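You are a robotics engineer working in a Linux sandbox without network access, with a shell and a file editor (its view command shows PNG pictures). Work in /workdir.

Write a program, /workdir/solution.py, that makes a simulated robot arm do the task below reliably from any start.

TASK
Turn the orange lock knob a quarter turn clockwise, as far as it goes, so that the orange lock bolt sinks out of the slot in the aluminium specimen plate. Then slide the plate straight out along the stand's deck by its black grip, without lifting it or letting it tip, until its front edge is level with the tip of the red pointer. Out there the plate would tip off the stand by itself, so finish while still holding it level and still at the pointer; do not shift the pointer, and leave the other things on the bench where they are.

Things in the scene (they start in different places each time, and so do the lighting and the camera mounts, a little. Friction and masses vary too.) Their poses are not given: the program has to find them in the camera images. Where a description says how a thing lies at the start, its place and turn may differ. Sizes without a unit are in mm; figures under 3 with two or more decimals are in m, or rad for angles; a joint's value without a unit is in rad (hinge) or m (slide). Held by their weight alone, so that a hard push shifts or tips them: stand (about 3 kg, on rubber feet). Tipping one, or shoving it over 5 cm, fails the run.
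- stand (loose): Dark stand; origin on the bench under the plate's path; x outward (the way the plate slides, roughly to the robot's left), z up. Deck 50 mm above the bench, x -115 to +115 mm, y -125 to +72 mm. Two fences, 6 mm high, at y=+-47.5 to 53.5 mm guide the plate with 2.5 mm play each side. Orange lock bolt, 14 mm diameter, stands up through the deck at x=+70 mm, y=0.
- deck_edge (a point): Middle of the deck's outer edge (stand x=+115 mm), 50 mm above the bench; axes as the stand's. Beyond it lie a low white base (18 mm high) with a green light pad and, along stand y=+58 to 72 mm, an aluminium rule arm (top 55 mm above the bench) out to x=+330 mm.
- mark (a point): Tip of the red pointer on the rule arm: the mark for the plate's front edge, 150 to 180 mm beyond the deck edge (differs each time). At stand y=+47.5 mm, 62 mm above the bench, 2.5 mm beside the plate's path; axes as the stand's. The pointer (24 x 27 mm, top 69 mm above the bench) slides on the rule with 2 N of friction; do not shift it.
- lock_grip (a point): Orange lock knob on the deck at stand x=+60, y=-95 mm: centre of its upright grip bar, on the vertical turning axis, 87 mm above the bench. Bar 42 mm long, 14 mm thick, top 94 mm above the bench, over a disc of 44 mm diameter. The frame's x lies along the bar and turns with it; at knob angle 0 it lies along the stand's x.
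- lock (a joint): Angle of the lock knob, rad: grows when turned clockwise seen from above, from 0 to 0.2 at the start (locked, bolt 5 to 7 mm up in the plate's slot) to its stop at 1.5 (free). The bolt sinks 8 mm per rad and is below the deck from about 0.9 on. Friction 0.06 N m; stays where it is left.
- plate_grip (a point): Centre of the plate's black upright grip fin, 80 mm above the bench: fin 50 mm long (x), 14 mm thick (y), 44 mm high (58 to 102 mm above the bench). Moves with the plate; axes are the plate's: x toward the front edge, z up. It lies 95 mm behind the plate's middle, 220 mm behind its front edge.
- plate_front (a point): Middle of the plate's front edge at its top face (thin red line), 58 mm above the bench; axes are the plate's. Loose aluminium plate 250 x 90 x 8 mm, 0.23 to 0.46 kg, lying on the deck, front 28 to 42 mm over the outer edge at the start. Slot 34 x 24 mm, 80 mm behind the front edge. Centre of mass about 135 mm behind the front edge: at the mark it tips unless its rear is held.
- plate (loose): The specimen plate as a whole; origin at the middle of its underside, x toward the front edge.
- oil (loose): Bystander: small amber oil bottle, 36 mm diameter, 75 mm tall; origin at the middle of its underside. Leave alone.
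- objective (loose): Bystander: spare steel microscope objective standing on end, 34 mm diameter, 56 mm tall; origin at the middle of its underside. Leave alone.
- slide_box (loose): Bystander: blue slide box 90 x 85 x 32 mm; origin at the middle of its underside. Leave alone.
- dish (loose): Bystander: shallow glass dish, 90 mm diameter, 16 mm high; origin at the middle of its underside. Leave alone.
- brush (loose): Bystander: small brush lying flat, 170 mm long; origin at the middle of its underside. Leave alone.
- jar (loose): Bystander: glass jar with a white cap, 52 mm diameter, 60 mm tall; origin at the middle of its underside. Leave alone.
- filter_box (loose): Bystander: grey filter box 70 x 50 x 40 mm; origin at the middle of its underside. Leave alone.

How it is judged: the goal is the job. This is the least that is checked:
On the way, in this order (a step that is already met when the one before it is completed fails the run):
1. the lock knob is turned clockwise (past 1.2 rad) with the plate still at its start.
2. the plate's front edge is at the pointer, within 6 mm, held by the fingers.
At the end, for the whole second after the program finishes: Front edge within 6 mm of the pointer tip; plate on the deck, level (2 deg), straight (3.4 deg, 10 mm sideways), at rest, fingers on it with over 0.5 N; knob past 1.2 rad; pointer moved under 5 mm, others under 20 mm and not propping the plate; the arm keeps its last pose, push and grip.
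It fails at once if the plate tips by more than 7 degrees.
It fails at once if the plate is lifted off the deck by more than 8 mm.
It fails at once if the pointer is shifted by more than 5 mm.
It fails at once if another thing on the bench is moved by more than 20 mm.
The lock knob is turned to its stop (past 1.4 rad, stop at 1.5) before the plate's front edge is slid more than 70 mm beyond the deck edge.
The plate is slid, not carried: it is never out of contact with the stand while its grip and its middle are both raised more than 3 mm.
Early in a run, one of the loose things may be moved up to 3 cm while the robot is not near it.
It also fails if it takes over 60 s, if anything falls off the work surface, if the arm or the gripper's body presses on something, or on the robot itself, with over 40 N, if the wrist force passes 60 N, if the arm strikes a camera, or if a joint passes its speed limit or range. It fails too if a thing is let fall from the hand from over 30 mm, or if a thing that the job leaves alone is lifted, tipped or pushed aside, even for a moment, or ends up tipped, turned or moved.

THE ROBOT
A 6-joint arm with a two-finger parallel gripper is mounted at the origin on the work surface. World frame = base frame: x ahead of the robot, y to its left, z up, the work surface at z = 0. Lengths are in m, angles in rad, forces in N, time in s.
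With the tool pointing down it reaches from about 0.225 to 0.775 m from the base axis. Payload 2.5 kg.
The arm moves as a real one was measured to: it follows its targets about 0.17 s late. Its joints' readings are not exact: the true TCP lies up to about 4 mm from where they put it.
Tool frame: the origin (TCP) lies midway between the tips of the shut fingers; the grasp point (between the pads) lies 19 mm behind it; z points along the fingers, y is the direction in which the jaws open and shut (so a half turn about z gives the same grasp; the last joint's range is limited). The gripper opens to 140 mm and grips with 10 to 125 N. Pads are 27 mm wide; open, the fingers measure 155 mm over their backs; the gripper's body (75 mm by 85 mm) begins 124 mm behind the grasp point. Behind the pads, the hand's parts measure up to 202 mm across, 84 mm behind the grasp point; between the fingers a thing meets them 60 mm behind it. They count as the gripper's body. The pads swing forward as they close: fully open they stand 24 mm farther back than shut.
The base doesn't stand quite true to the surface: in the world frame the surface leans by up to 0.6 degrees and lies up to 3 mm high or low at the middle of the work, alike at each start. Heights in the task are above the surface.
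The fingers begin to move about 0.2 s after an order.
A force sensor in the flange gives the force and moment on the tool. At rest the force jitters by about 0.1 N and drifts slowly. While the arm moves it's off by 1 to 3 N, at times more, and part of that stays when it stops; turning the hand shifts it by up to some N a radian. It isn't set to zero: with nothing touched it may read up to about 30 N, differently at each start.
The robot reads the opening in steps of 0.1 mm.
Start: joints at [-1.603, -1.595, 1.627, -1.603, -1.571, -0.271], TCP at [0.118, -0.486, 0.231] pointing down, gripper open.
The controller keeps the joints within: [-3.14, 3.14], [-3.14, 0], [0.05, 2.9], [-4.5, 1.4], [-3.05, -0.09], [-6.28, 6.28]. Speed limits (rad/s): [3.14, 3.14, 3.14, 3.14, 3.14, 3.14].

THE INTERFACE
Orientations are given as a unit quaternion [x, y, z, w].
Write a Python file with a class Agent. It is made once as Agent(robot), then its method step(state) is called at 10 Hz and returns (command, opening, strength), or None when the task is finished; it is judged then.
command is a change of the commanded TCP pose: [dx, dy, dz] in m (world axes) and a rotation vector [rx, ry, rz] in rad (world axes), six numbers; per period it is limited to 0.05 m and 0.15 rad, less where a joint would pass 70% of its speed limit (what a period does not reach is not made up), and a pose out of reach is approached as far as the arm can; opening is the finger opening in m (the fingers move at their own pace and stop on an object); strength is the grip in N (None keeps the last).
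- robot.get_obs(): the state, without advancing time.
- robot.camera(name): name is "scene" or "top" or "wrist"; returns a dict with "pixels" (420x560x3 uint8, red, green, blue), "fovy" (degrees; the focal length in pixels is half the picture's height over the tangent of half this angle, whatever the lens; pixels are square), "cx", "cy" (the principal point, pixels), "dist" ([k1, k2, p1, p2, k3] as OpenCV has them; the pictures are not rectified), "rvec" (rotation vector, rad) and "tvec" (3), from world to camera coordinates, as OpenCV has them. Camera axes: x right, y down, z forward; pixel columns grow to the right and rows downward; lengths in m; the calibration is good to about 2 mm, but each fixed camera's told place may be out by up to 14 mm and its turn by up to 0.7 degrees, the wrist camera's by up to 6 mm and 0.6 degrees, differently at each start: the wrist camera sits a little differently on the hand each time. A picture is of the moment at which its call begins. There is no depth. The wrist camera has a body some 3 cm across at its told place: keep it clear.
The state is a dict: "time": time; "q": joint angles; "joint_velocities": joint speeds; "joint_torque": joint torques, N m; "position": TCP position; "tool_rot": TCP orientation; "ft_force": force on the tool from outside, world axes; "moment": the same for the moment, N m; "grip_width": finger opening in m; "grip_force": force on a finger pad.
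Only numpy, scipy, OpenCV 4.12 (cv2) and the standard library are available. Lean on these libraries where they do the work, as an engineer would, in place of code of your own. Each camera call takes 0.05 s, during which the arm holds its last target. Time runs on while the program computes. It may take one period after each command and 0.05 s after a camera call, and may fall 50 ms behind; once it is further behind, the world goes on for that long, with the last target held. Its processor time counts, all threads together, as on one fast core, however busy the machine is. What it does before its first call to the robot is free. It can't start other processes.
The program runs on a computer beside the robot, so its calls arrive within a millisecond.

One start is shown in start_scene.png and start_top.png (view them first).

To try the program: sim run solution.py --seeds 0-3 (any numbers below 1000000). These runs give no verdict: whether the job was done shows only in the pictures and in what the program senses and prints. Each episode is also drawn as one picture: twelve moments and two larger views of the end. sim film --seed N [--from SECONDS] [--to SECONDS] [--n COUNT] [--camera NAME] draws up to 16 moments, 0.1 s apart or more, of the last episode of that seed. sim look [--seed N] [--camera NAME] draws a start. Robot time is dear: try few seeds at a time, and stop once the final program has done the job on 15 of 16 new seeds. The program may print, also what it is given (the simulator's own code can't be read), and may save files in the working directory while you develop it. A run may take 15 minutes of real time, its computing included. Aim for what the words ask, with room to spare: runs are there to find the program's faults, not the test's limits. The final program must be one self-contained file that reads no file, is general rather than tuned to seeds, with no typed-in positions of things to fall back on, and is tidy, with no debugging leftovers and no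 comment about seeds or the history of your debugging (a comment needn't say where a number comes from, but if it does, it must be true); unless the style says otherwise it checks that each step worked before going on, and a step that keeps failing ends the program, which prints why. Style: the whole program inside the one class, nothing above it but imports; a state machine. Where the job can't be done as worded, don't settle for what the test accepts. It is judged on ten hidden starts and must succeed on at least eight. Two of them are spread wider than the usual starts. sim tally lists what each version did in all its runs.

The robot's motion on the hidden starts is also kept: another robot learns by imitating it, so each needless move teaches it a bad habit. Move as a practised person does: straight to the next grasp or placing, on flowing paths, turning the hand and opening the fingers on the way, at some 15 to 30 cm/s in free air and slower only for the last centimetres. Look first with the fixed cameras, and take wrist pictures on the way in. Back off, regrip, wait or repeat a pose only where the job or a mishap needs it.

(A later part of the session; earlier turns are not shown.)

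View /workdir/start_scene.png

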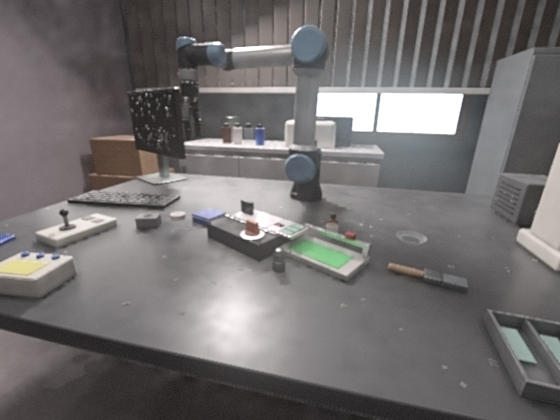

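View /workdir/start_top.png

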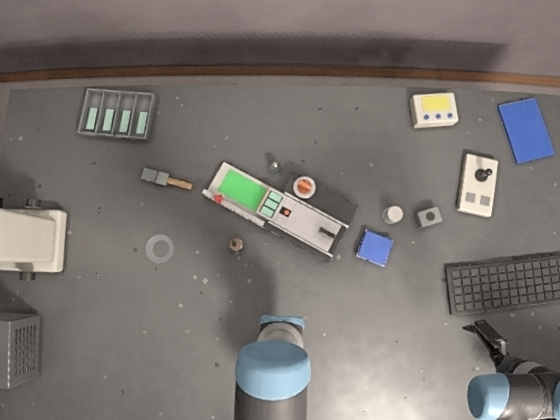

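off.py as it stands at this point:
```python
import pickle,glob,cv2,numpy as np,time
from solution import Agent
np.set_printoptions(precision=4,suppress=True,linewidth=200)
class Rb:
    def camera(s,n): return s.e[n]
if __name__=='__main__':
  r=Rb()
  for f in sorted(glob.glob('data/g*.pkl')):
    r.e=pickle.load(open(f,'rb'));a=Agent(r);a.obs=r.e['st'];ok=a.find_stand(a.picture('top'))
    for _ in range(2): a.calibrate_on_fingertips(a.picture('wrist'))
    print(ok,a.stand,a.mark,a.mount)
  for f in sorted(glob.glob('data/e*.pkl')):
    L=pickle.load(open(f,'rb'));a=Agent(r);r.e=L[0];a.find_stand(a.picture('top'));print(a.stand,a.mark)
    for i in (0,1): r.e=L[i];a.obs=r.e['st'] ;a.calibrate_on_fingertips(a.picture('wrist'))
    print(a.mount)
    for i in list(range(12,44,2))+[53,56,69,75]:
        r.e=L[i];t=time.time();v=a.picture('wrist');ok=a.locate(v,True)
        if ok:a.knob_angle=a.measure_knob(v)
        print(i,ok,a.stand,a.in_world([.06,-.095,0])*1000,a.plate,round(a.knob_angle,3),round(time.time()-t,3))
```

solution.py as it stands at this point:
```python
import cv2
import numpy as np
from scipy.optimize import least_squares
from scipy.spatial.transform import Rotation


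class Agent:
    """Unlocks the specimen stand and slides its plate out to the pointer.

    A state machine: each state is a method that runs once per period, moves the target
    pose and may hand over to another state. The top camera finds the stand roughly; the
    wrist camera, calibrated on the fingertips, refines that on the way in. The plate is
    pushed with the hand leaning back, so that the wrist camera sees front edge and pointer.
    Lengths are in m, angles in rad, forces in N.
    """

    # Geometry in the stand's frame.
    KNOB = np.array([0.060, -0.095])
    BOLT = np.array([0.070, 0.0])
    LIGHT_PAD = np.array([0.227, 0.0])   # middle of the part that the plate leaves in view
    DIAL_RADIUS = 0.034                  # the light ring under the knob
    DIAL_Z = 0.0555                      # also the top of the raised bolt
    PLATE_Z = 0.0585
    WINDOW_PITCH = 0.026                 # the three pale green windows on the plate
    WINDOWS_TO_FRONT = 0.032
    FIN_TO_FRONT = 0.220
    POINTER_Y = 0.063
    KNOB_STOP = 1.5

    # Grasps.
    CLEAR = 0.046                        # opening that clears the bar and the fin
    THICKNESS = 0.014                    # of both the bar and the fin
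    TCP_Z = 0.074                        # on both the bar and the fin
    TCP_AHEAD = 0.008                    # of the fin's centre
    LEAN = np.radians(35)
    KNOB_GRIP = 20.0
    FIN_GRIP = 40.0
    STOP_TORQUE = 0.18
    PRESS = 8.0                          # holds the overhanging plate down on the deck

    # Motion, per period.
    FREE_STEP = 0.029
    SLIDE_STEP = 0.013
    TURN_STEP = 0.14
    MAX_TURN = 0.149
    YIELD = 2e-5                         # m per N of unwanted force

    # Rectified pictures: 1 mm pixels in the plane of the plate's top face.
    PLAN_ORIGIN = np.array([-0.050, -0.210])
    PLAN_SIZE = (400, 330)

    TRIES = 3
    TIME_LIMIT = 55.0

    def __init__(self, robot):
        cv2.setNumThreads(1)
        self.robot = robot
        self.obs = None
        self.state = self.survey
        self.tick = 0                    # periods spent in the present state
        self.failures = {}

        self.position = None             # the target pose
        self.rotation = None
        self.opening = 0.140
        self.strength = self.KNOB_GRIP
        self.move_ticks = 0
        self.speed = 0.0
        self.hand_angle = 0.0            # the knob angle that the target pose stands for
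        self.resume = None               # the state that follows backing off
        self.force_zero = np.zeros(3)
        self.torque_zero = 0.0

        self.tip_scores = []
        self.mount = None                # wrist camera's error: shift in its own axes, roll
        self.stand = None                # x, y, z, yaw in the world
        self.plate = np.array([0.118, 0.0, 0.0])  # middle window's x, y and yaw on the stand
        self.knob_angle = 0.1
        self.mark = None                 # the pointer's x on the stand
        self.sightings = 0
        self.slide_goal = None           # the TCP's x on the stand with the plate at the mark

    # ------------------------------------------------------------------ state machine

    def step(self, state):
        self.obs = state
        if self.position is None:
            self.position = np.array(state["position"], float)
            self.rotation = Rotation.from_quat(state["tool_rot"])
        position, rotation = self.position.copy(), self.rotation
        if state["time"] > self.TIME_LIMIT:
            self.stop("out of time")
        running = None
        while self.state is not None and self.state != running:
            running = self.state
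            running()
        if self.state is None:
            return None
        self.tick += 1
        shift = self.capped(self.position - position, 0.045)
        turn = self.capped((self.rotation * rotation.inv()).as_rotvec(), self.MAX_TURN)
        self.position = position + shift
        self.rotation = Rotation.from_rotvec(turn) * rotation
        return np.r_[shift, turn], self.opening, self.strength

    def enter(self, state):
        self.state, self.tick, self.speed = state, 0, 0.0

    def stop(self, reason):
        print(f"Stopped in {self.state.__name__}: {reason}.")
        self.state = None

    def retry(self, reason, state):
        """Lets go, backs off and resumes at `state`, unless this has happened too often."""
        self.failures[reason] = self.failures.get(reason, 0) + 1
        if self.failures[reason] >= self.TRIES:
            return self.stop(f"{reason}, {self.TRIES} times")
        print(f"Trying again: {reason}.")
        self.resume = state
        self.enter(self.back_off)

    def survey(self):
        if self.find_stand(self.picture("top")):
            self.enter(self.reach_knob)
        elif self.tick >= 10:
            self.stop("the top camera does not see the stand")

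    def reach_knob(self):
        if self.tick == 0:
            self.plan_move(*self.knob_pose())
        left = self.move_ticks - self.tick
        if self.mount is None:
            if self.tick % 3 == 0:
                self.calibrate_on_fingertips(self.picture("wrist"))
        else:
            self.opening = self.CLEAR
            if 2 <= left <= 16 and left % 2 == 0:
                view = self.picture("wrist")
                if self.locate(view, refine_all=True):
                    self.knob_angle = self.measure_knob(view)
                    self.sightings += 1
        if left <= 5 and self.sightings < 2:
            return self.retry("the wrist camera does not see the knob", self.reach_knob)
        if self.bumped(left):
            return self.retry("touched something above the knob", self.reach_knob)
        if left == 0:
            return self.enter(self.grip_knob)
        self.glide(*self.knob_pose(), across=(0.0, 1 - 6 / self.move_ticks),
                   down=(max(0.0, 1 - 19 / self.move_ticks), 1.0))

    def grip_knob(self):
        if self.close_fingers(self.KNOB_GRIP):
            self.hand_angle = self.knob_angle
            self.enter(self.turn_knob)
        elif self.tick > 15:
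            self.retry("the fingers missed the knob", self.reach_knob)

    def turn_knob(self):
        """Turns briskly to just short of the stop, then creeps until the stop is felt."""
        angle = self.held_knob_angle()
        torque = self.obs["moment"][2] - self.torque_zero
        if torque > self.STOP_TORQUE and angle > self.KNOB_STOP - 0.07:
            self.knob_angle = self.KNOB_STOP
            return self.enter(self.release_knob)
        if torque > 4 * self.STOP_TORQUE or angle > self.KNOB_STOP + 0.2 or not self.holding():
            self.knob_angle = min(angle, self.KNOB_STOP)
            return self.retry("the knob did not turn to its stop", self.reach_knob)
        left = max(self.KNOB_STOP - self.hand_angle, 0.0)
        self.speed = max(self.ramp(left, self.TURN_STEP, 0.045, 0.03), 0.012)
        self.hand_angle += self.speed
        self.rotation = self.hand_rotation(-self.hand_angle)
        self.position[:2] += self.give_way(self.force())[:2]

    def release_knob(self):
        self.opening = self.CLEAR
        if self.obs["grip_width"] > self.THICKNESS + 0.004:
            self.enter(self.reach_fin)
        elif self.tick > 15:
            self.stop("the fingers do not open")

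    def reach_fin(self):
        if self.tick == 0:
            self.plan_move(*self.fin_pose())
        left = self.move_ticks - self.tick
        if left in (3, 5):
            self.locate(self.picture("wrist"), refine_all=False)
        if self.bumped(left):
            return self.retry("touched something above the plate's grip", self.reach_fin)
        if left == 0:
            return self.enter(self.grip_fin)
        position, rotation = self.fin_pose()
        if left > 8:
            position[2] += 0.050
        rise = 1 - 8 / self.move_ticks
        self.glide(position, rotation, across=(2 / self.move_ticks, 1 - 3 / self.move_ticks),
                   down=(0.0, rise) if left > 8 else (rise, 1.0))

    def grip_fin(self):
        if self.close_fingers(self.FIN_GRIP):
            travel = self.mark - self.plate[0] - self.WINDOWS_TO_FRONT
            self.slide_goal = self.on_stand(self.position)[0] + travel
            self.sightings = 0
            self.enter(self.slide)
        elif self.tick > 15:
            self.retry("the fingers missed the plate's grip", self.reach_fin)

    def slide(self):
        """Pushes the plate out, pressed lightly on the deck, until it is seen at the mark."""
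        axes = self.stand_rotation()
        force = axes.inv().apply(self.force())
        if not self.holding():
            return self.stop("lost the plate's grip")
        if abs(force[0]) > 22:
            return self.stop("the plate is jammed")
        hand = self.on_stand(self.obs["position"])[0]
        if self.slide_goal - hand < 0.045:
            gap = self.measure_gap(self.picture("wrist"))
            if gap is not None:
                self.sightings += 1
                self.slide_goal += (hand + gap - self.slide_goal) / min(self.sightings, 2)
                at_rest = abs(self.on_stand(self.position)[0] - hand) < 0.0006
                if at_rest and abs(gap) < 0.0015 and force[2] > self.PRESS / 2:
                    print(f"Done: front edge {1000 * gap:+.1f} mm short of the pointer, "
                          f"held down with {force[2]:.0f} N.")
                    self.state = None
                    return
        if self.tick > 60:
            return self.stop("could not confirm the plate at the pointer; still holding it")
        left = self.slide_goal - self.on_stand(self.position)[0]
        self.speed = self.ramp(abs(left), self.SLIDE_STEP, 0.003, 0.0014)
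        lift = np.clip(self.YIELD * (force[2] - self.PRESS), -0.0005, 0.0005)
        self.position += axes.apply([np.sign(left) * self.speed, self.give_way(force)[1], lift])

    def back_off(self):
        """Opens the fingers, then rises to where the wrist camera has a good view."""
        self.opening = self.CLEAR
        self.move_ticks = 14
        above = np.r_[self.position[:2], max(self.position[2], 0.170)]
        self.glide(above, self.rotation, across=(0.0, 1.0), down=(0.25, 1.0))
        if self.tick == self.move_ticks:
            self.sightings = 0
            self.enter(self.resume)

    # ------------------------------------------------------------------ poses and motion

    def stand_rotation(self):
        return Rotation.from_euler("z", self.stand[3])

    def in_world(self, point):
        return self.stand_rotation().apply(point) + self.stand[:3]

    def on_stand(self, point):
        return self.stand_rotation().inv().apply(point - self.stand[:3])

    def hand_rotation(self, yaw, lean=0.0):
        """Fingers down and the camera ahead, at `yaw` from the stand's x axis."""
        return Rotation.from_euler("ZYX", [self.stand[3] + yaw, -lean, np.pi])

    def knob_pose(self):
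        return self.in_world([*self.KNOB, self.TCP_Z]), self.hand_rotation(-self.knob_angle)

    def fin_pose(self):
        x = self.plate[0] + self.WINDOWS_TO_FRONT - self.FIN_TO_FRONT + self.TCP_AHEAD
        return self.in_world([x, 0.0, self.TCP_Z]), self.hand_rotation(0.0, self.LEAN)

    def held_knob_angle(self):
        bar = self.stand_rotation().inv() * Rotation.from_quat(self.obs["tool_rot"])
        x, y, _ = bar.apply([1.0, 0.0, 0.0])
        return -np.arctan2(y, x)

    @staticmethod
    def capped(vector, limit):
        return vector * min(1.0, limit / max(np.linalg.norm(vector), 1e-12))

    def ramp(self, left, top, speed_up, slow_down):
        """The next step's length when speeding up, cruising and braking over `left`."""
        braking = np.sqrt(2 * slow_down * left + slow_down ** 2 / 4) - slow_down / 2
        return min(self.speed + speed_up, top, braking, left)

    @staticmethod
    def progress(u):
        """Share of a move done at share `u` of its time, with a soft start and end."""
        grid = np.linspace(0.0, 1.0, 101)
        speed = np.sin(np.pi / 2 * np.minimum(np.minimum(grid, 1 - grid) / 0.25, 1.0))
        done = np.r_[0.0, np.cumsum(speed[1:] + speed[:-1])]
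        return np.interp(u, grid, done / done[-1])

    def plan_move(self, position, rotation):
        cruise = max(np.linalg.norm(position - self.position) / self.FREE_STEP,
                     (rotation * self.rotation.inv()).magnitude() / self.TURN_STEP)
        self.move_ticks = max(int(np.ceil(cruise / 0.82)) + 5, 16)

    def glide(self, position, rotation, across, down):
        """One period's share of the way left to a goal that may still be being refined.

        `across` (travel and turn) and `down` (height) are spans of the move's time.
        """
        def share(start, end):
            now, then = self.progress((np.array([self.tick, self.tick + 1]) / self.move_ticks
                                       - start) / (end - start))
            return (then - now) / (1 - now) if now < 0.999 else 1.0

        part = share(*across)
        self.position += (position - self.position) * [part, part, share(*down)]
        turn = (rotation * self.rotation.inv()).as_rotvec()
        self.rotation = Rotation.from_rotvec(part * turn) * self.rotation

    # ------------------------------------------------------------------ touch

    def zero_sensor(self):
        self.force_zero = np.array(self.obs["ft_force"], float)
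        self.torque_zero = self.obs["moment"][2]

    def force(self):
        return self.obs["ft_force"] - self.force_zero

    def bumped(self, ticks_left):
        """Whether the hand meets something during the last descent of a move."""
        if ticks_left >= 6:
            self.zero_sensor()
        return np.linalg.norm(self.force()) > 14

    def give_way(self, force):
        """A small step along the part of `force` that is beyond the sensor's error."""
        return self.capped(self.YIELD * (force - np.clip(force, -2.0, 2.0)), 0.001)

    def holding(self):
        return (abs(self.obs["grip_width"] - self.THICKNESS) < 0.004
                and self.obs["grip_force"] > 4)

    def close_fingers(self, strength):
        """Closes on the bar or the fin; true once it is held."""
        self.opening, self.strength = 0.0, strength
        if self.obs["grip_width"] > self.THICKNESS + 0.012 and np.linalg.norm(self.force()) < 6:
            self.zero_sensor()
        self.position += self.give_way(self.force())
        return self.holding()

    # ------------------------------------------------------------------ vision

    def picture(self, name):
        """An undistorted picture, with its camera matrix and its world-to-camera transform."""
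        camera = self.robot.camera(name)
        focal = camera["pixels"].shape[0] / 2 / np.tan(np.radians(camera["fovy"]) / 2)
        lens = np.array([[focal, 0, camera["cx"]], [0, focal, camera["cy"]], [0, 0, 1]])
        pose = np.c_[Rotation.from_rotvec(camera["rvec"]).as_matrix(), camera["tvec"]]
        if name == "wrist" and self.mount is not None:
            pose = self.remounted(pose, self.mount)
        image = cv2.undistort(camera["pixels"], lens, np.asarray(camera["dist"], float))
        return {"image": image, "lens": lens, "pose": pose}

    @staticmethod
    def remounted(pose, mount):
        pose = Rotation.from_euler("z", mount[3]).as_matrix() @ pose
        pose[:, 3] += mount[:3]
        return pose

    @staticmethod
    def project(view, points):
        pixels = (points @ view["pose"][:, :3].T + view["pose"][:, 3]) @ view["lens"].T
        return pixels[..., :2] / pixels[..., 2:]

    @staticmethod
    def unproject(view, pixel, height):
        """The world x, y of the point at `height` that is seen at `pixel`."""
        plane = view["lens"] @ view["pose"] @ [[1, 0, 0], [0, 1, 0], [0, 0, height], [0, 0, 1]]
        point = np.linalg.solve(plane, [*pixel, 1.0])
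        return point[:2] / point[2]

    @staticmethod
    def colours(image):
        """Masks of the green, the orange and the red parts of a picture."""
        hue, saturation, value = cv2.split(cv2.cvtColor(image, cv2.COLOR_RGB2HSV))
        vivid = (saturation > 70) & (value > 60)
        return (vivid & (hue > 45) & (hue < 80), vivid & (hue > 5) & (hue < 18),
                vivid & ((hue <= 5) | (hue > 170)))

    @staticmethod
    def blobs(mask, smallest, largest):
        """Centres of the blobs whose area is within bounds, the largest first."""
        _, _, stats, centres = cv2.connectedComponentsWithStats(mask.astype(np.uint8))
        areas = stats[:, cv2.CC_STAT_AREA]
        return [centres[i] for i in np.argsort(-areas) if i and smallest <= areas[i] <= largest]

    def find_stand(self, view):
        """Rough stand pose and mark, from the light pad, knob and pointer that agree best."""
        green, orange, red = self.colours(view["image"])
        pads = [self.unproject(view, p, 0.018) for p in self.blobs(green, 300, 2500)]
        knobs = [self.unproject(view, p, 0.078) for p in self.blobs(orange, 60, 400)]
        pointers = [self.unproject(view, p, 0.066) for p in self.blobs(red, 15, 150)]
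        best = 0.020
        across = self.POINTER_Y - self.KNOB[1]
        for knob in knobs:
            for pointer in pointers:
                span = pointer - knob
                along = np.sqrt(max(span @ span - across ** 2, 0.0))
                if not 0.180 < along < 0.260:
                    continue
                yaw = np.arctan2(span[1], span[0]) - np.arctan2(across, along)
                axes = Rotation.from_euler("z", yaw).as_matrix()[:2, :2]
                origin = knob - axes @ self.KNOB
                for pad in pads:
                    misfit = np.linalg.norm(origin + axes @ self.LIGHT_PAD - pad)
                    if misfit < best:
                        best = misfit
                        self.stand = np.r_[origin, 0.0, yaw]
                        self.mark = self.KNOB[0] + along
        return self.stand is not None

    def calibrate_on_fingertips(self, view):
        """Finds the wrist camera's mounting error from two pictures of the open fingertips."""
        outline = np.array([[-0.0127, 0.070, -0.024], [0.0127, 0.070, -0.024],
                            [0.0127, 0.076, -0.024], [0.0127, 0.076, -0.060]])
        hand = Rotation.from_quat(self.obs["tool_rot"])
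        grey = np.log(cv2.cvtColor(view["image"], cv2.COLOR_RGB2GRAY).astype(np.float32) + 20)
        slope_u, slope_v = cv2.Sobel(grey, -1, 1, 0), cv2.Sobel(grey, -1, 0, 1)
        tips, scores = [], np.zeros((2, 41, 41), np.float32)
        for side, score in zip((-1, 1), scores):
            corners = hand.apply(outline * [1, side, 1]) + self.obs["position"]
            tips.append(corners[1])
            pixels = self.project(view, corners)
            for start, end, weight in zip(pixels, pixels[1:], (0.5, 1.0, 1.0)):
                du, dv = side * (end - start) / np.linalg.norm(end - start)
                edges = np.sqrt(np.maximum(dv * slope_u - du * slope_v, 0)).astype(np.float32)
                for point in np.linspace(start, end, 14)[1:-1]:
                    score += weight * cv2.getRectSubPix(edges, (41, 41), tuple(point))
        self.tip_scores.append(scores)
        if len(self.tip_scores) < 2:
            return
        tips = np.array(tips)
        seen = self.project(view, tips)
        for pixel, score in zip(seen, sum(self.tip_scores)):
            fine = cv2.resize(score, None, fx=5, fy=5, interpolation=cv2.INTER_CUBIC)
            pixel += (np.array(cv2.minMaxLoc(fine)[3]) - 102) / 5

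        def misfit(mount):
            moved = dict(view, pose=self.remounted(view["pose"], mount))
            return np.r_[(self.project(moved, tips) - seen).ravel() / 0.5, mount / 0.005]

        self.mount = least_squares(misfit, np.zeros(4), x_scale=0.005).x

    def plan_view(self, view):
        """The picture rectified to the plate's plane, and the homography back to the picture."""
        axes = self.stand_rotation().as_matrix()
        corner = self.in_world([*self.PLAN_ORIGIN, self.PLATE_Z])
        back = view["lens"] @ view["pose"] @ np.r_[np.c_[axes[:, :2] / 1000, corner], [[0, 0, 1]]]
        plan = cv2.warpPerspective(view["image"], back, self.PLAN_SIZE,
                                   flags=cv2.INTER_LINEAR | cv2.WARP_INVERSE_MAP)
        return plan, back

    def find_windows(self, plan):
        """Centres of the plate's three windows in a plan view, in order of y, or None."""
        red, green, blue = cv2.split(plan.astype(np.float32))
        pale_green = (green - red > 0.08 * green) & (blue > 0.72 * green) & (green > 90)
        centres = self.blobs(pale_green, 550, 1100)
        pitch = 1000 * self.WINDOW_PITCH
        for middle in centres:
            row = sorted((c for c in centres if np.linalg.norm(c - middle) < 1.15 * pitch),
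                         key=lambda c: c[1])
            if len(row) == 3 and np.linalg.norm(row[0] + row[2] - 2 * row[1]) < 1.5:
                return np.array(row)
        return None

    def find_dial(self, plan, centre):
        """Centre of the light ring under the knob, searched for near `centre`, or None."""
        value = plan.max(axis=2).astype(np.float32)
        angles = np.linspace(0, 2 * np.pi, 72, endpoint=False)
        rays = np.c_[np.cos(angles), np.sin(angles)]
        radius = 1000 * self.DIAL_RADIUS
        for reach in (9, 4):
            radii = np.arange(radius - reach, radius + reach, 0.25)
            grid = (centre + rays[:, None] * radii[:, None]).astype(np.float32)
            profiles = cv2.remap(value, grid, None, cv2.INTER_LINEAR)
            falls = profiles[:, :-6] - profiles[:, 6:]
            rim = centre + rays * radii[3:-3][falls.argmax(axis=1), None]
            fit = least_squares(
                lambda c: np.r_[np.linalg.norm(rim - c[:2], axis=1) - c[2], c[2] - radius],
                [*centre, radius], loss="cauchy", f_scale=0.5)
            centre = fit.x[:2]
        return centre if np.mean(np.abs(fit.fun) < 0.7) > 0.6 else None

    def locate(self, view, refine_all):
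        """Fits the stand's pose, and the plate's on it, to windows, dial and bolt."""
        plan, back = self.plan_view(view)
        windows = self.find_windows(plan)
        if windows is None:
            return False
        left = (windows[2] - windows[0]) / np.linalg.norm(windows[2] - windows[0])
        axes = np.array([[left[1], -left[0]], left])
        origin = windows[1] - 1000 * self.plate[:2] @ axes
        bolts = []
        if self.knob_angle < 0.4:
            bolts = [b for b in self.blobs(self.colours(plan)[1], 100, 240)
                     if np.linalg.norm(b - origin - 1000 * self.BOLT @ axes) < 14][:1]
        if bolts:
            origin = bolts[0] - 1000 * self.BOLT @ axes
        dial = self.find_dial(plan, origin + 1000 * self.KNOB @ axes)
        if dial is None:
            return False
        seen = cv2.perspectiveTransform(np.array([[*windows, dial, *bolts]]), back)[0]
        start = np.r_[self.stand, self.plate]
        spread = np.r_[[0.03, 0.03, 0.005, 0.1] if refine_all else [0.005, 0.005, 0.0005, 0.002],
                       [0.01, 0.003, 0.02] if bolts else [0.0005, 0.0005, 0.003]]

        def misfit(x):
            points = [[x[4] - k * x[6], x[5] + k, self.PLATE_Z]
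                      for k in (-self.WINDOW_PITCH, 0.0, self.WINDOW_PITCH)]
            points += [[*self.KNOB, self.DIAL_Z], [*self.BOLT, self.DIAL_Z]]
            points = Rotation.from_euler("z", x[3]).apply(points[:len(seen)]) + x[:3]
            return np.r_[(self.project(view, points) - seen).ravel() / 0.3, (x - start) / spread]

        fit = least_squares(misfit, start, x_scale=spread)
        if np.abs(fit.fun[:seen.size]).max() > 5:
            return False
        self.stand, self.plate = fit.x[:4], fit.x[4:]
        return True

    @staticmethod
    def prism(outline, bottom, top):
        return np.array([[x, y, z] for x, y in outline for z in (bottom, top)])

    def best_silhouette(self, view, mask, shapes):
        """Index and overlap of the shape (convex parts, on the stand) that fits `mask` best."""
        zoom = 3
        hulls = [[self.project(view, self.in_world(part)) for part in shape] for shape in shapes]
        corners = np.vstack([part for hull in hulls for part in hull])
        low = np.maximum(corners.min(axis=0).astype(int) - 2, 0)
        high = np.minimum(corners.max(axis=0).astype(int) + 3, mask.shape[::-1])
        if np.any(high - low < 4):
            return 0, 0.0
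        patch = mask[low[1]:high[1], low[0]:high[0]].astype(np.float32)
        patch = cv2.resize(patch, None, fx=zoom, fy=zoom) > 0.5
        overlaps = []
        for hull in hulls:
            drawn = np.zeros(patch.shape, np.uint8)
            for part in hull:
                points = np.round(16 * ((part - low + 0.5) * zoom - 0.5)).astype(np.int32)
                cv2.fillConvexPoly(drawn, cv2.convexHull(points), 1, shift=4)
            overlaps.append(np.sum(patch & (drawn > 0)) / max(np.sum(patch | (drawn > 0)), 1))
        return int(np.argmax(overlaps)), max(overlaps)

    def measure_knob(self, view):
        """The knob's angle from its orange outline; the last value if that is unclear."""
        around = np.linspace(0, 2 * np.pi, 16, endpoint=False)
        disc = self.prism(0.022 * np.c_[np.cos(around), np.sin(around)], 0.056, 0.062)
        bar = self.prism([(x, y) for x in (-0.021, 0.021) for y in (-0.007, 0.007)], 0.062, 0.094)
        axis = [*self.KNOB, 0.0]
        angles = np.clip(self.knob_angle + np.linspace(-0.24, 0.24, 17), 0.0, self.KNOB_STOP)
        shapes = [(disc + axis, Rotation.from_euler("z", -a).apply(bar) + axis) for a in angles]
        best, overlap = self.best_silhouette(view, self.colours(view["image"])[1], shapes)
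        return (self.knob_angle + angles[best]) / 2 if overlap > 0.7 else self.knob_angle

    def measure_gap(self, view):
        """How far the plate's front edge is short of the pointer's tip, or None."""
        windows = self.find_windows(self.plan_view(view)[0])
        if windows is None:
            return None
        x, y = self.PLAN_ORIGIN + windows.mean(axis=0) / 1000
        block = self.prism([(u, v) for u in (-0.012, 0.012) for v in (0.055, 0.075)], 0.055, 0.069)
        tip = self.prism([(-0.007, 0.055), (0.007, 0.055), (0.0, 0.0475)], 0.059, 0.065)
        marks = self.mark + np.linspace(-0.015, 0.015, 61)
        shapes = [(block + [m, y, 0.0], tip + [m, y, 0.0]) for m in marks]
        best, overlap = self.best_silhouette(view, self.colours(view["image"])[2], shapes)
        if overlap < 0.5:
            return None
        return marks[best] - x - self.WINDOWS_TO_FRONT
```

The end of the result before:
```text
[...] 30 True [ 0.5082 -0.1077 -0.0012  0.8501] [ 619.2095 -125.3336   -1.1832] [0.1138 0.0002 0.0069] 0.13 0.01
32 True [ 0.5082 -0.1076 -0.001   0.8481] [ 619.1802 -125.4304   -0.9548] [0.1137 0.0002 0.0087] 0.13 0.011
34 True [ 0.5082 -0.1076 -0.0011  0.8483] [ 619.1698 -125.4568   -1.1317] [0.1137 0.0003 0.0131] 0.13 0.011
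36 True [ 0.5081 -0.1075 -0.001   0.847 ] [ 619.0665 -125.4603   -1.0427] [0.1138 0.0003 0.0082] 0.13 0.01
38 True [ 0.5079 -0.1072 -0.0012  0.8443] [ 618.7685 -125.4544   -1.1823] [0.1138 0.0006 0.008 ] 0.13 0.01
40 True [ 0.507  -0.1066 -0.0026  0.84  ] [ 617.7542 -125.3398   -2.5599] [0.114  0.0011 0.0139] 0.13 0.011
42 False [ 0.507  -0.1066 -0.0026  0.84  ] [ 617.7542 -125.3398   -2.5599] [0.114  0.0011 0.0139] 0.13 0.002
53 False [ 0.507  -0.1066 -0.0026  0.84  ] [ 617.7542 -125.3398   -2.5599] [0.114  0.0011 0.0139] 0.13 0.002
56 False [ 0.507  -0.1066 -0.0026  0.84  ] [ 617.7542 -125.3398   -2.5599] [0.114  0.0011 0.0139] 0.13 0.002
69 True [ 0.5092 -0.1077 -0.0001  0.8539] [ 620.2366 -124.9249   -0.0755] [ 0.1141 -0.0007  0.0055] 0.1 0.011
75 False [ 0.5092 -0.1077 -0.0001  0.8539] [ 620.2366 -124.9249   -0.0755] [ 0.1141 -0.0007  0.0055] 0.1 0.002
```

```bash
cd /workdir; python3 - <<'E'
s=open('solution.py').read()
s=s.replace('''        pale_green = (green - red > 0.08 * green) & (blue > 0.72 * green) & (green > 90)
        centres = self.blobs(pale_green, 550, 1100)
''','''        unframed = green > 0.72 * cv2.dilate(green, np.ones((9, 9)))
        centres = self.blobs(unframed & (green - red > 0.06 * green), 550, 1100)
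''')
s=s.replace('''[[-0.0127, 0.070, -0.024], [0.0127, 0.070, -0.024],
                            [0.0127, 0.076, -0.024], [0.0127, 0.076, -0.060]]''','''[[-0.0135, 0.0708, -0.024], [0.0135, 0.0708, -0.024],
                            [0.0135, 0.0768, -0.024], [0.0135, 0.0768, -0.060]]''')
open('solution.py','w').write(s)
E
python3 off.py
```

```text
True [ 0.4768 -0.1958  0.      0.7959] 0.28892225873022176 [ 0.001   0.0052 -0.0006 -0.0032]
True [0.46   0.0103 0.     1.3606] 0.2723530458962071 [-0.0045  0.0039  0.0002 -0.0025]
True [ 0.5194 -0.1056  0.      0.8455] 0.28380209789991084 [0.0009 0.0055 0.0019 0.0052]
True [ 0.4902 -0.0713  0.      0.8217] 0.27865462202990854 [-0.0005 -0.0009  0.0036 -0.0039]
True [ 0.455  -0.0696  0.      0.9482] 0.2630884834559805 [ 0.0013 -0.0034  0.0013  0.0032]
True [ 0.5253 -0.0679  0.      1.1446] 0.2664241985152706 [-0.0005  0.0018 -0.0029 -0.0013]
True [0.485  0.0081 0.     1.0337] 0.2960242805609895 [ 0.0011  0.003  -0.0038  0.    ]
True [ 0.4719 -0.0431  0.      1.2568] 0.28664258264864384 [ 0.0021  0.0013 -0.0017 -0.0019]
True [ 0.4797 -0.0585  0.      0.9339] 0.27194718895946957 [-0.0019  0.0023 -0.002  -0.0025]
True [ 0.4924 -0.0764  0.      1.2691] 0.29136355704540917 [-0.002   0.0032 -0.0013  0.0064]
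True [ 0.4476 -0.1316  0.      0.8777] 0.2781195114092593 [-0.0046  0.004   0.0036 -0.0006]
True [ 0.4098 -0.135   0.      0.813 ] 0.2665851247238946 [0.0023 0.0055 0.0028 0.0032]
[ 0.5253 -0.0679  0.      1.1446] 0.2664241985152706
[-0.0005  0.0018 -0.0029 -0.0013]
12 False [ 0.5253 -0.0679  0.      1.1446] [636.629  -52.4984   0.    ] [0.118 0.    0.   ] 0.1 0.004
14 False [ 0.5253 -0.0679  0.      1.1446] [636.629  -52.4984   0.    ] [0.118 0.    0.   ] 0.1 0.004
16 False [ 0.5253 -0.0679  0.      1.1446] [636.629  -52.4984   0.    ] [0.118 0.    0.   ] 0.1 0.004
18 True [ 0.526  -0.0565  0.0018  1.142 ] [637.3895 -41.4729   1.7827] [ 0.1181 -0.0002  0.0006] 0.115 0.017
20 True [ 0.5253 -0.0564  0.0024  1.1412] [636.6636 -41.3984   2.3776] [ 0.118  -0.0004  0.0008] 0.115 0.019
22 True [ 0.5249 -0.0568  0.002   1.1452] [636.2303 -41.3427   2.0339] [ 0.1181 -0.0006  0.0015] 0.1 0.014
24 True [ 0.5246 -0.0567  0.0028  1.1447] [635.9267 -41.3244   2.7945] [ 0.118  -0.0006  0.0012] 0.07 0.017
26 True [ 0.5247 -0.0566  0.003   1.1444] [635.9952 -41.3017   2.9559] [ 0.1179 -0.0008  0.0012] 0.035 0.015
28 True [ 0.5248 -0.0566  0.003   1.1434] [636.0971 -41.3592   3.0041] [ 0.1179 -0.0008  0.0012] 0.035 0.015
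30 True [ 0.5249 -0.057   0.0024  1.1439] [636.242  -41.7085   2.4192] [ 0.1181 -0.0005  0.0014] 0.02 0.019
32 True [ 0.525  -0.057   0.0019  1.1429] [636.305  -41.876    1.9423] [ 0.118  -0.0001  0.0013] 0.035 0.018
34 True [ 0.5249 -0.057   0.0021  1.1429] [636.2628 -41.7956   2.0513] [ 0.1179 -0.0001  0.0011] 0.02 0.017
36 True [ 0.5248 -0.0568  0.0024  1.1415] [636.1394 -41.7757   2.4238] [ 0.1179 -0.0002  0.0012] 0.02 0.014
38 True [ 0.5249 -0.0565  0.0031  1.1401] [636.2877 -41.6273   3.1165] [ 0.1178 -0.0004  0.001 ] 0.05 0.013
40 True [ 0.5252 -0.0566  0.0038  1.1415] [636.5129 -41.5947   3.8043] [ 0.1178 -0.0005  0.0014] 0.08 0.015
42 True [ 0.5255 -0.0571  0.0044  1.1451] [636.8202 -41.6794   4.4166] [ 0.1178 -0.0007  0.0019] 0.065 0.014
53 True [ 0.5255 -0.0569  0.0043  1.1432] [636.8148 -41.7005   4.2796] [ 0.1178 -0.0008  0.002 ] 0.065 0.014
56 True [ 0.5256 -0.0575  0.0023  1.1477] [636.8476 -41.835    2.3017] [ 0.1185 -0.0008 -0.0043] 0.095 0.017
69 True [ 0.5254 -0.0579  0.0016  1.1487] [636.6187 -42.0566   1.6315] [ 0.1186 -0.0012 -0.0027] 0.095 0.014
75 True [ 0.5246 -0.0576  0.0021  1.1471] [635.8769 -41.9881   2.1068] [ 0.1181 -0.0011  0.0029] 0.048 0.016
[ 0.5194 -0.1056  0.      0.8455] 0.28380209789991084
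[0.0009 0.0055 0.0019 0.0052]
12 False [ 0.5194 -0.1056  0.      0.8455] [ 630.3228 -123.7001    0.    ] [0.118 0.    0.   ] 0.1 0.004
14 False [ 0.5194 -0.1056  0.      0.8455] [ 630.3228 -123.7001    0.    ] [0.118 0.    0.   ] 0.1 0.003
16 True [ 0.512  -0.1076 -0.003   0.8749] [ 623.3459 -122.4055   -3.0402] [ 0.1173  0.     -0.0025] 0.13 0.014
18 True [ 0.5109 -0.1081 -0.0014  0.8725] [ 622.239  -123.2293   -1.4437] [ 0.1167 -0.0001 -0.0042] 0.145 0.014
20 True [ 0.5101 -0.1083 -0.001   0.8709] [ 621.3786 -123.5861   -0.9625] [ 0.1163 -0.0002 -0.0052] 0.145 0.013
22 True [ 0.5094 -0.1083 -0.0003  0.8686] [ 620.6892 -123.837    -0.2999] [ 0.1159 -0.0003 -0.0065] 0.145 0.013
24 True [ 0.5091 -0.1082  0.0006  0.8666] [ 620.3395 -123.9561    0.6025] [ 0.1157 -0.0004 -0.0073] 0.13 0.014
26 True [ 0.5094 -0.1063  0.0018  0.8511] [ 620.4115 -123.7827    1.7667] [0.1139 0.0002 0.002 ] 0.115 0.013
28 True [ 0.5093 -0.1061  0.001   0.8493] [ 620.2576 -123.8214    1.0186] [0.1138 0.0002 0.0051] 0.13 0.016
30 True [ 0.5093 -0.1063  0.0015  0.8499] [ 620.2734 -123.8997    1.5324] [0.1137 0.0004 0.0073] 0.13 0.014
32 True [ 0.5093 -0.1061  0.0019  0.848 ] [ 620.2297 -123.9645    1.8985] [0.1138 0.0003 0.0087] 0.13 0.013
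34 True [ 0.5093 -0.1061  0.0019  0.8476] [ 620.2396 -123.9825    1.9245] [0.1135 0.0003 0.0129] 0.13 0.013
36 True [ 0.5092 -0.1061  0.0016  0.8464] [ 620.0748 -124.1238    1.5748] [0.1139 0.0004 0.0059] 0.13 0.013
38 True [ 0.5093 -0.1059  0.0019  0.8433] [ 620.1985 -124.2757    1.8574] [0.1137 0.0005 0.0019] 0.13 0.014
40 True [ 0.5093 -0.1061  0.0024  0.8454] [ 620.1506 -124.2442    2.415 ] [0.1139 0.0002 0.0032] 0.13 0.014
42 True [ 0.5103 -0.1016  0.0027  0.8047] [ 620.4053 -124.2       2.6619] [0.1097 0.0023 0.0455] 0.13 0.016
53 True [ 0.5098 -0.1027  0.0031  0.8133] [ 620.0584 -124.3754    3.1409] [0.1097 0.0021 0.0459] 0.115 0.013
56 True [ 0.5091 -0.107   0.0021  0.8549] [ 620.1939 -124.0565    2.1216] [ 0.1141 -0.0001  0.0093] 0.13 0.013
69 True [ 0.5098 -0.1062  0.0028  0.8546] [ 620.848  -123.3005    2.8046] [ 0.1141 -0.0009  0.0092] 0.115 0.014
75 True [ 0.5088 -0.1063  0.0031  0.8532] [ 619.8476 -123.6063    3.0518] [ 0.1138 -0.0007  0.008 ] 0.085 0.014
```

```bash
cd /workdir; cat > v5.py <<'E'
from off import *
r=Rb();I=[]
L=pickle.load(open(sorted(glob.glob('data/e*.pkl'))[1],'rb'));a=Agent(r);r.e=L[0];a.find_stand(a.picture('top'))
for i in (0,1): r.e=L[i];a.obs=r.e['st'] ;a.calibrate_on_fingertips(a.picture('wrist'))
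r.e=L[32];a.locate(a.picture('wrist'),True)
for i in (16,22,30,42):
    r.e=L[i];p,_=a.plan_view(a.picture('wrist'));red,green,blue=cv2.split(p.astype(np.float32))
    m=(green>.72*cv2.dilate(green,np.ones((9,9))))&(green-red>.06*green)
    q=np.dstack([a.colours(p)[2],m,a.colours(p)[1]]).astype(np.uint8)*255
    I.append(cv2.resize(np.vstack([p[70:280,70:220,::-1],q[70:280,70:220]]),None,fx=3,fy=3,interpolation=cv2.INTER_NEAREST))
cv2.imwrite('pics/W.png',np.hstack(I))
E
python3 v5.py
```

View /workdir/pics/W.png

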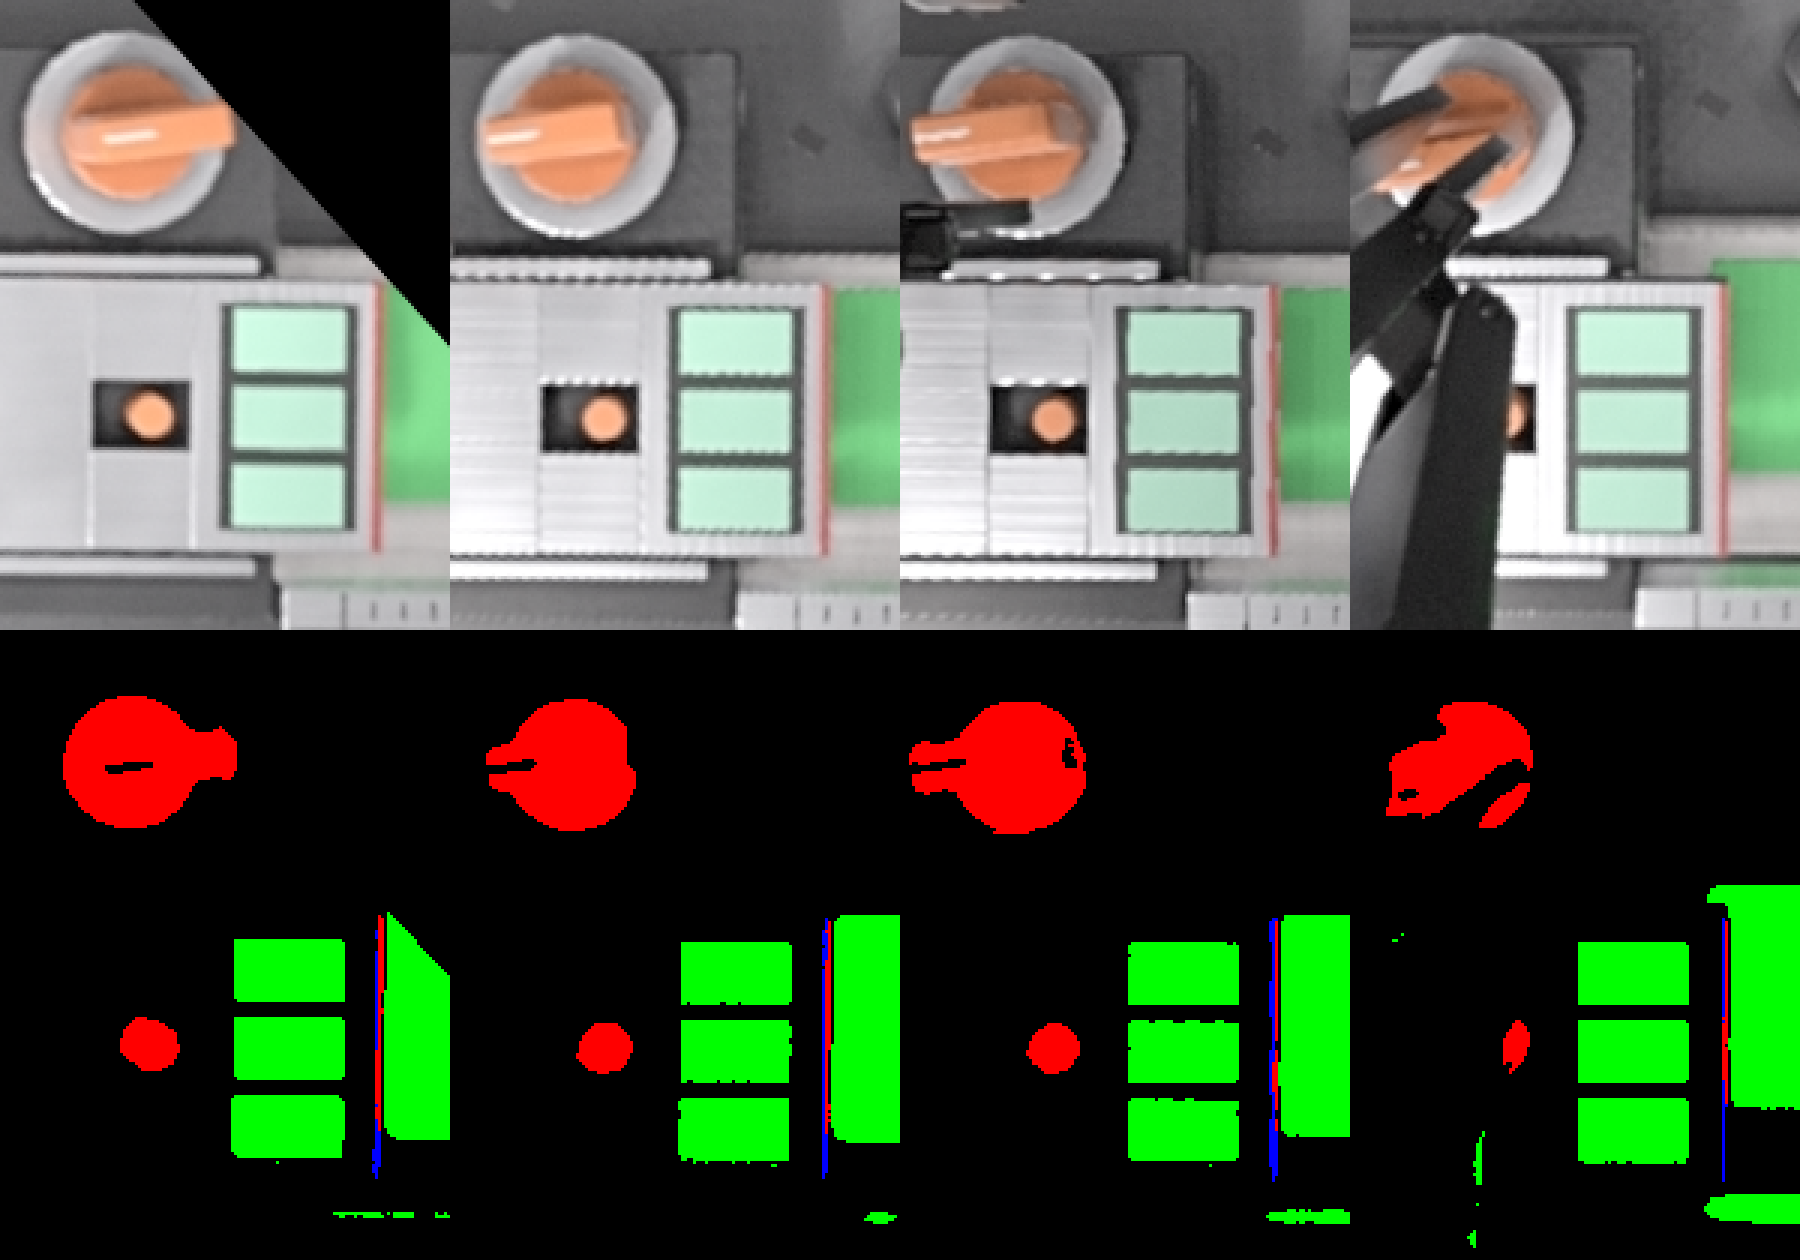

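```bash
cd /workdir; python3 - <<'E'
s=open('solution.py').read()
def rep(a,b):
    global s
    assert a in s,a
    s=s.replace(a,b)
rep('''import numpy as np
''','''import numpy as np
from scipy.ndimage import center_of_mass
''')
a=s.index('    @staticmethod\n    def blobs');b=s.index('    def find_stand')
s=s[:a]+'''    @staticmethod
    def lit(image):
        """Weights that are 1 on bright patches and fall to 0 on the dark rims round them."""
        value = image.max(axis=2).astype(np.float32) + 1
        return np.clip((value / cv2.dilate(value, np.ones((9, 9))) - 0.6) / 0.2, 0.0, 1.0)

    @staticmethod
    def blobs(weights, smallest, largest):
        """Centres of the blobs of a mask or weight image whose area is within bounds."""
        _, labels, stats, _ = cv2.connectedComponentsWithStats((weights > 0).astype(np.uint8))
        centres = []
        for label, (u, v, width, height, area) in enumerate(stats):
            if label and smallest <= area <= largest:
                box = np.s_[v:v + height, u:u + width]
                centres.append(np.add((u, v), center_of_mass(weights[box], labels[box], label)[::-1]))
        return centres

'''+s[b:]
rep('''        red, green, blue = cv2.split(plan.astype(np.float32))
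        unframed = green > 0.72 * cv2.dilate(green, np.ones((9, 9)))
        centres = self.blobs(unframed & (green - red > 0.06 * green), 550, 1100)
''','''        greenish = plan[..., 0] < 0.94 * plan[..., 1]
        centres = self.blobs(greenish * self.lit(plan), 550, 1100)
''')
rep('''            bolts = [b for b in self.blobs(self.colours(plan)[1], 100, 240)
                     if np.linalg.norm(b - origin - 1000 * self.BOLT @ axes) < 14][:1]
        if bolts:
''','''            bolts = [b for b in self.blobs(self.colours(plan)[1] * self.lit(plan), 110, 240)
                     if np.linalg.norm(b - origin - 1000 * self.BOLT @ axes) < 16]
            if len(bolts) != 1:
                return False
''')
open('solution.py','w').write(s)
E
python3 off.py | tail -44; cat solution.py wrap.txt > dev.py; sim run dev.py --seeds 2-3
cat > show.py <<'E'
import pickle,sys,numpy as np
from scipy.spatial.transform import Rotation as R
np.set_printoptions(precision=1,suppress=True,linewidth=220)
L=pickle.load(open(f'data/r_{sys.argv[1]}.pkl','rb'))
for e in L[int(sys.argv[2]) if len(sys.argv)>2 else 0:]:
    st=e['st'];S=L[-1]['stand'];Rz=R.from_euler('z',S[3]).inv();x=(Rz*R.from_quat(st['tool_rot'])).apply([1,0,0])
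    print(f"{st['time']:.2f} {str(e['name'])[:9]:9} {'W' if 'wrist' in e else ' '} cmd",Rz.apply(e['pos']-S[:3])*1000,'is',Rz.apply(st['position']-S[:3])*1000,f"a{-np.arctan2(x[1],x[0]):.3f} F",Rz.apply(e['F']),f"M{e['M']:.2f} w{st['grip_width']*1000:.1f} g{st['grip_force']:.0f}",*(('S',(e['stand']-S)*1000,e['plate']*1000,f"k{e['knob_angle']:.2f}",e['goal'] and round(e['goal']*1000,1),f"cpu{e['cpu']:.3f}") if 'wrist' in e else ()))
E
```

```text
[ 0.5253 -0.0679  0.      1.1446] 0.2664241985152706
[-0.0005  0.0018 -0.0029 -0.0013]
12 False [ 0.5253 -0.0679  0.      1.1446] [636.629  -52.4984   0.    ] [0.118 0.    0.   ] 0.1 0.005
14 False [ 0.5253 -0.0679  0.      1.1446] [636.629  -52.4984   0.    ] [0.118 0.    0.   ] 0.1 0.005
16 False [ 0.5253 -0.0679  0.      1.1446] [636.629  -52.4984   0.    ] [0.118 0.    0.   ] 0.1 0.006
18 True [ 0.5258 -0.0573  0.0031  1.1475] [637.0885 -41.6271   3.0871] [ 0.1185 -0.0009 -0.0018] 0.13 0.018
20 True [ 0.5253 -0.0571  0.0029  1.148 ] [636.5451 -41.3599   2.9485] [ 0.1182 -0.0009 -0.0049] 0.13 0.018
22 True [ 0.525  -0.0571  0.0033  1.1494] [636.2066 -41.195    3.2786] [ 0.1182 -0.0011 -0.0054] 0.1 0.018
24 True [ 0.5247 -0.0571  0.0032  1.1489] [635.9547 -41.2777   3.1926] [ 0.1182 -0.001  -0.004 ] 0.085 0.019
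26 True [ 0.5248 -0.057   0.0035  1.1494] [636.     -41.1407   3.4734] [ 0.1181 -0.001  -0.0059] 0.055 0.019
28 True [ 0.5249 -0.0571  0.0035  1.1494] [636.1352 -41.2084   3.5359] [ 0.1181 -0.001  -0.0038] 0.028 0.018
30 True [ 0.525  -0.0572  0.0036  1.149 ] [636.2692 -41.3563   3.5965] [ 0.1181 -0.001  -0.0035] 0.028 0.018
32 True [ 0.5251 -0.0573  0.0036  1.149 ] [636.3732 -41.4215   3.6169] [ 0.1181 -0.001  -0.0037] 0.028 0.018
34 True [ 0.525  -0.0573  0.0034  1.1482] [636.293  -41.5077   3.4118] [ 0.1181 -0.001  -0.0027] 0.014 0.018
36 True [ 0.5249 -0.0572  0.0032  1.1466] [636.1627 -41.5822   3.2406] [ 0.1181 -0.0009 -0.0029] 0.014 0.018
38 True [ 0.5251 -0.0573  0.0035  1.1478] [636.3545 -41.5523   3.4753] [ 0.1181 -0.0009 -0.0048] 0.059 0.018
40 True [ 0.5253 -0.0572  0.0037  1.147 ] [636.5299 -41.6192   3.743 ] [ 0.1181 -0.0008 -0.005 ] 0.074 0.018
42 True [ 0.5254 -0.0574  0.004   1.1468] [636.6929 -41.7827   4.0424] [ 0.1182 -0.0008 -0.0034] 0.059 0.017
53 True [ 0.5255 -0.0575  0.0039  1.1486] [636.7702 -41.725    3.8859] [ 0.1182 -0.0009 -0.0033] 0.059 0.017
56 True [ 0.5254 -0.0575  0.0028  1.1479] [636.6611 -41.8081   2.8489] [ 0.1183 -0.001  -0.0026] 0.089 0.018
69 True [ 0.5251 -0.0577  0.0021  1.1479] [636.375  -41.9815   2.134 ] [ 0.1185 -0.0012 -0.0012] 0.104 0.017
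75 True [ 0.5245 -0.0576  0.0024  1.1481] [635.7796 -41.8693   2.3761] [ 0.1182 -0.0013 -0.0028] 0.059 0.018
[ 0.5194 -0.1056  0.      0.8455] 0.28380209789991084
[0.0009 0.0055 0.0019 0.0052]
12 False [ 0.5194 -0.1056  0.      0.8455] [ 630.3228 -123.7001    0.    ] [0.118 0.    0.   ] 0.1 0.005
14 False [ 0.5194 -0.1056  0.      0.8455] [ 630.3228 -123.7001    0.    ] [0.118 0.    0.   ] 0.1 0.005
16 True [ 0.5111 -0.1072  0.0023  0.8615] [ 622.2797 -123.5577    2.3231] [ 0.1149 -0.0005  0.0005] 0.115 0.017
18 True [ 0.5108 -0.1068  0.0025  0.8591] [ 621.9245 -123.3893    2.4579] [ 0.1146 -0.0004  0.0012] 0.13 0.017
20 True [ 0.5103 -0.1064  0.0027  0.8572] [ 621.4351 -123.27      2.6509] [ 0.1142 -0.0004  0.0029] 0.115 0.017
22 True [ 0.51   -0.1063  0.0026  0.8556] [ 621.1043 -123.2996    2.6206] [ 0.114  -0.0002  0.0018] 0.145 0.017
24 True [ 0.5097 -0.1063  0.0029  0.8542] [ 620.7135 -123.4167    2.8755] [ 0.1141 -0.0003  0.0017] 0.16 0.018
26 True [ 0.5096 -0.1061  0.003   0.8529] [ 620.611  -123.4304    3.0316] [ 0.1139 -0.0002  0.0029] 0.13 0.018
28 True [ 0.5095 -0.1062  0.0026  0.8537] [ 620.5114 -123.4079    2.554 ] [ 0.1139 -0.0003  0.0025] 0.145 0.017
30 True [ 0.5094 -0.1063  0.0029  0.8538] [ 620.4494 -123.4674    2.8532] [ 0.1139 -0.0003  0.0023] 0.145 0.017
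32 True [ 0.5093 -0.1062  0.0028  0.8521] [ 620.3144 -123.6333    2.8061] [ 0.114  -0.0002  0.0028] 0.145 0.017
34 True [ 0.5093 -0.1062  0.0028  0.8518] [ 620.2836 -123.6565    2.7603] [ 0.114  -0.0001  0.0023] 0.145 0.016
36 True [ 0.5093 -0.1061  0.0027  0.8501] [ 620.2465 -123.7307    2.6638] [ 0.114  -0.0001  0.002 ] 0.145 0.017
38 True [ 0.5094 -0.1059  0.0029  0.8461] [ 620.2846 -123.9895    2.9457] [0.1139 0.     0.002 ] 0.145 0.017
40 True [ 0.5092 -0.1062  0.0026  0.8461] [ 620.1325 -124.2731    2.6156] [0.1141 0.0001 0.0042] 0.145 0.018
42 False [ 0.5092 -0.1062  0.0026  0.8461] [ 620.1325 -124.2731    2.6156] [0.1141 0.0001 0.0042] 0.145 0.009
53 True [ 0.5089 -0.1077  0.0028  0.8579] [ 620.0014 -124.4248    2.8351] [ 0.1141 -0.0002  0.0011] 0.145 0.017
56 True [ 0.5091 -0.1073  0.0028  0.859 ] [ 620.1988 -123.8954    2.8295] [ 0.1143 -0.0005  0.0018] 0.115 0.017
69 True [ 0.5096 -0.106   0.0034  0.8545] [ 620.6819 -123.137     3.3762] [ 0.1142 -0.001   0.0014] 0.085 0.018
75 True [ 0.5089 -0.106   0.0035  0.8521] [ 619.9256 -123.3686    3.4623] [ 0.1136 -0.0009  0.003 ] 0.07 0.018
seed 2: ran (12.15 s)
  peaks (forces smoothed over 0.04 s; joint_speed as a share of its limit): {'wrist_N': 11.89, 'joint_speed': 0.64}
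  printed:
    Done: front edge +0.4 mm short of the pointer, held down with 9 N.
    log 3aa84b
seed 3: ran (12.3 s)
  peaks (forces smoothed over 0.04 s; joint_speed as a share of its limit): {'wrist_N': 10.66, 'joint_speed': 0.62}
  printed:
    Done: front edge +0.2 mm short of the pointer, held down with 8 N.
    log 2e4dca
seed 2 drawn, picture: /workdir/pics/film_16_2.png
seed 3 drawn, picture: /workdir/pics/film_16_3.png
2 run
```

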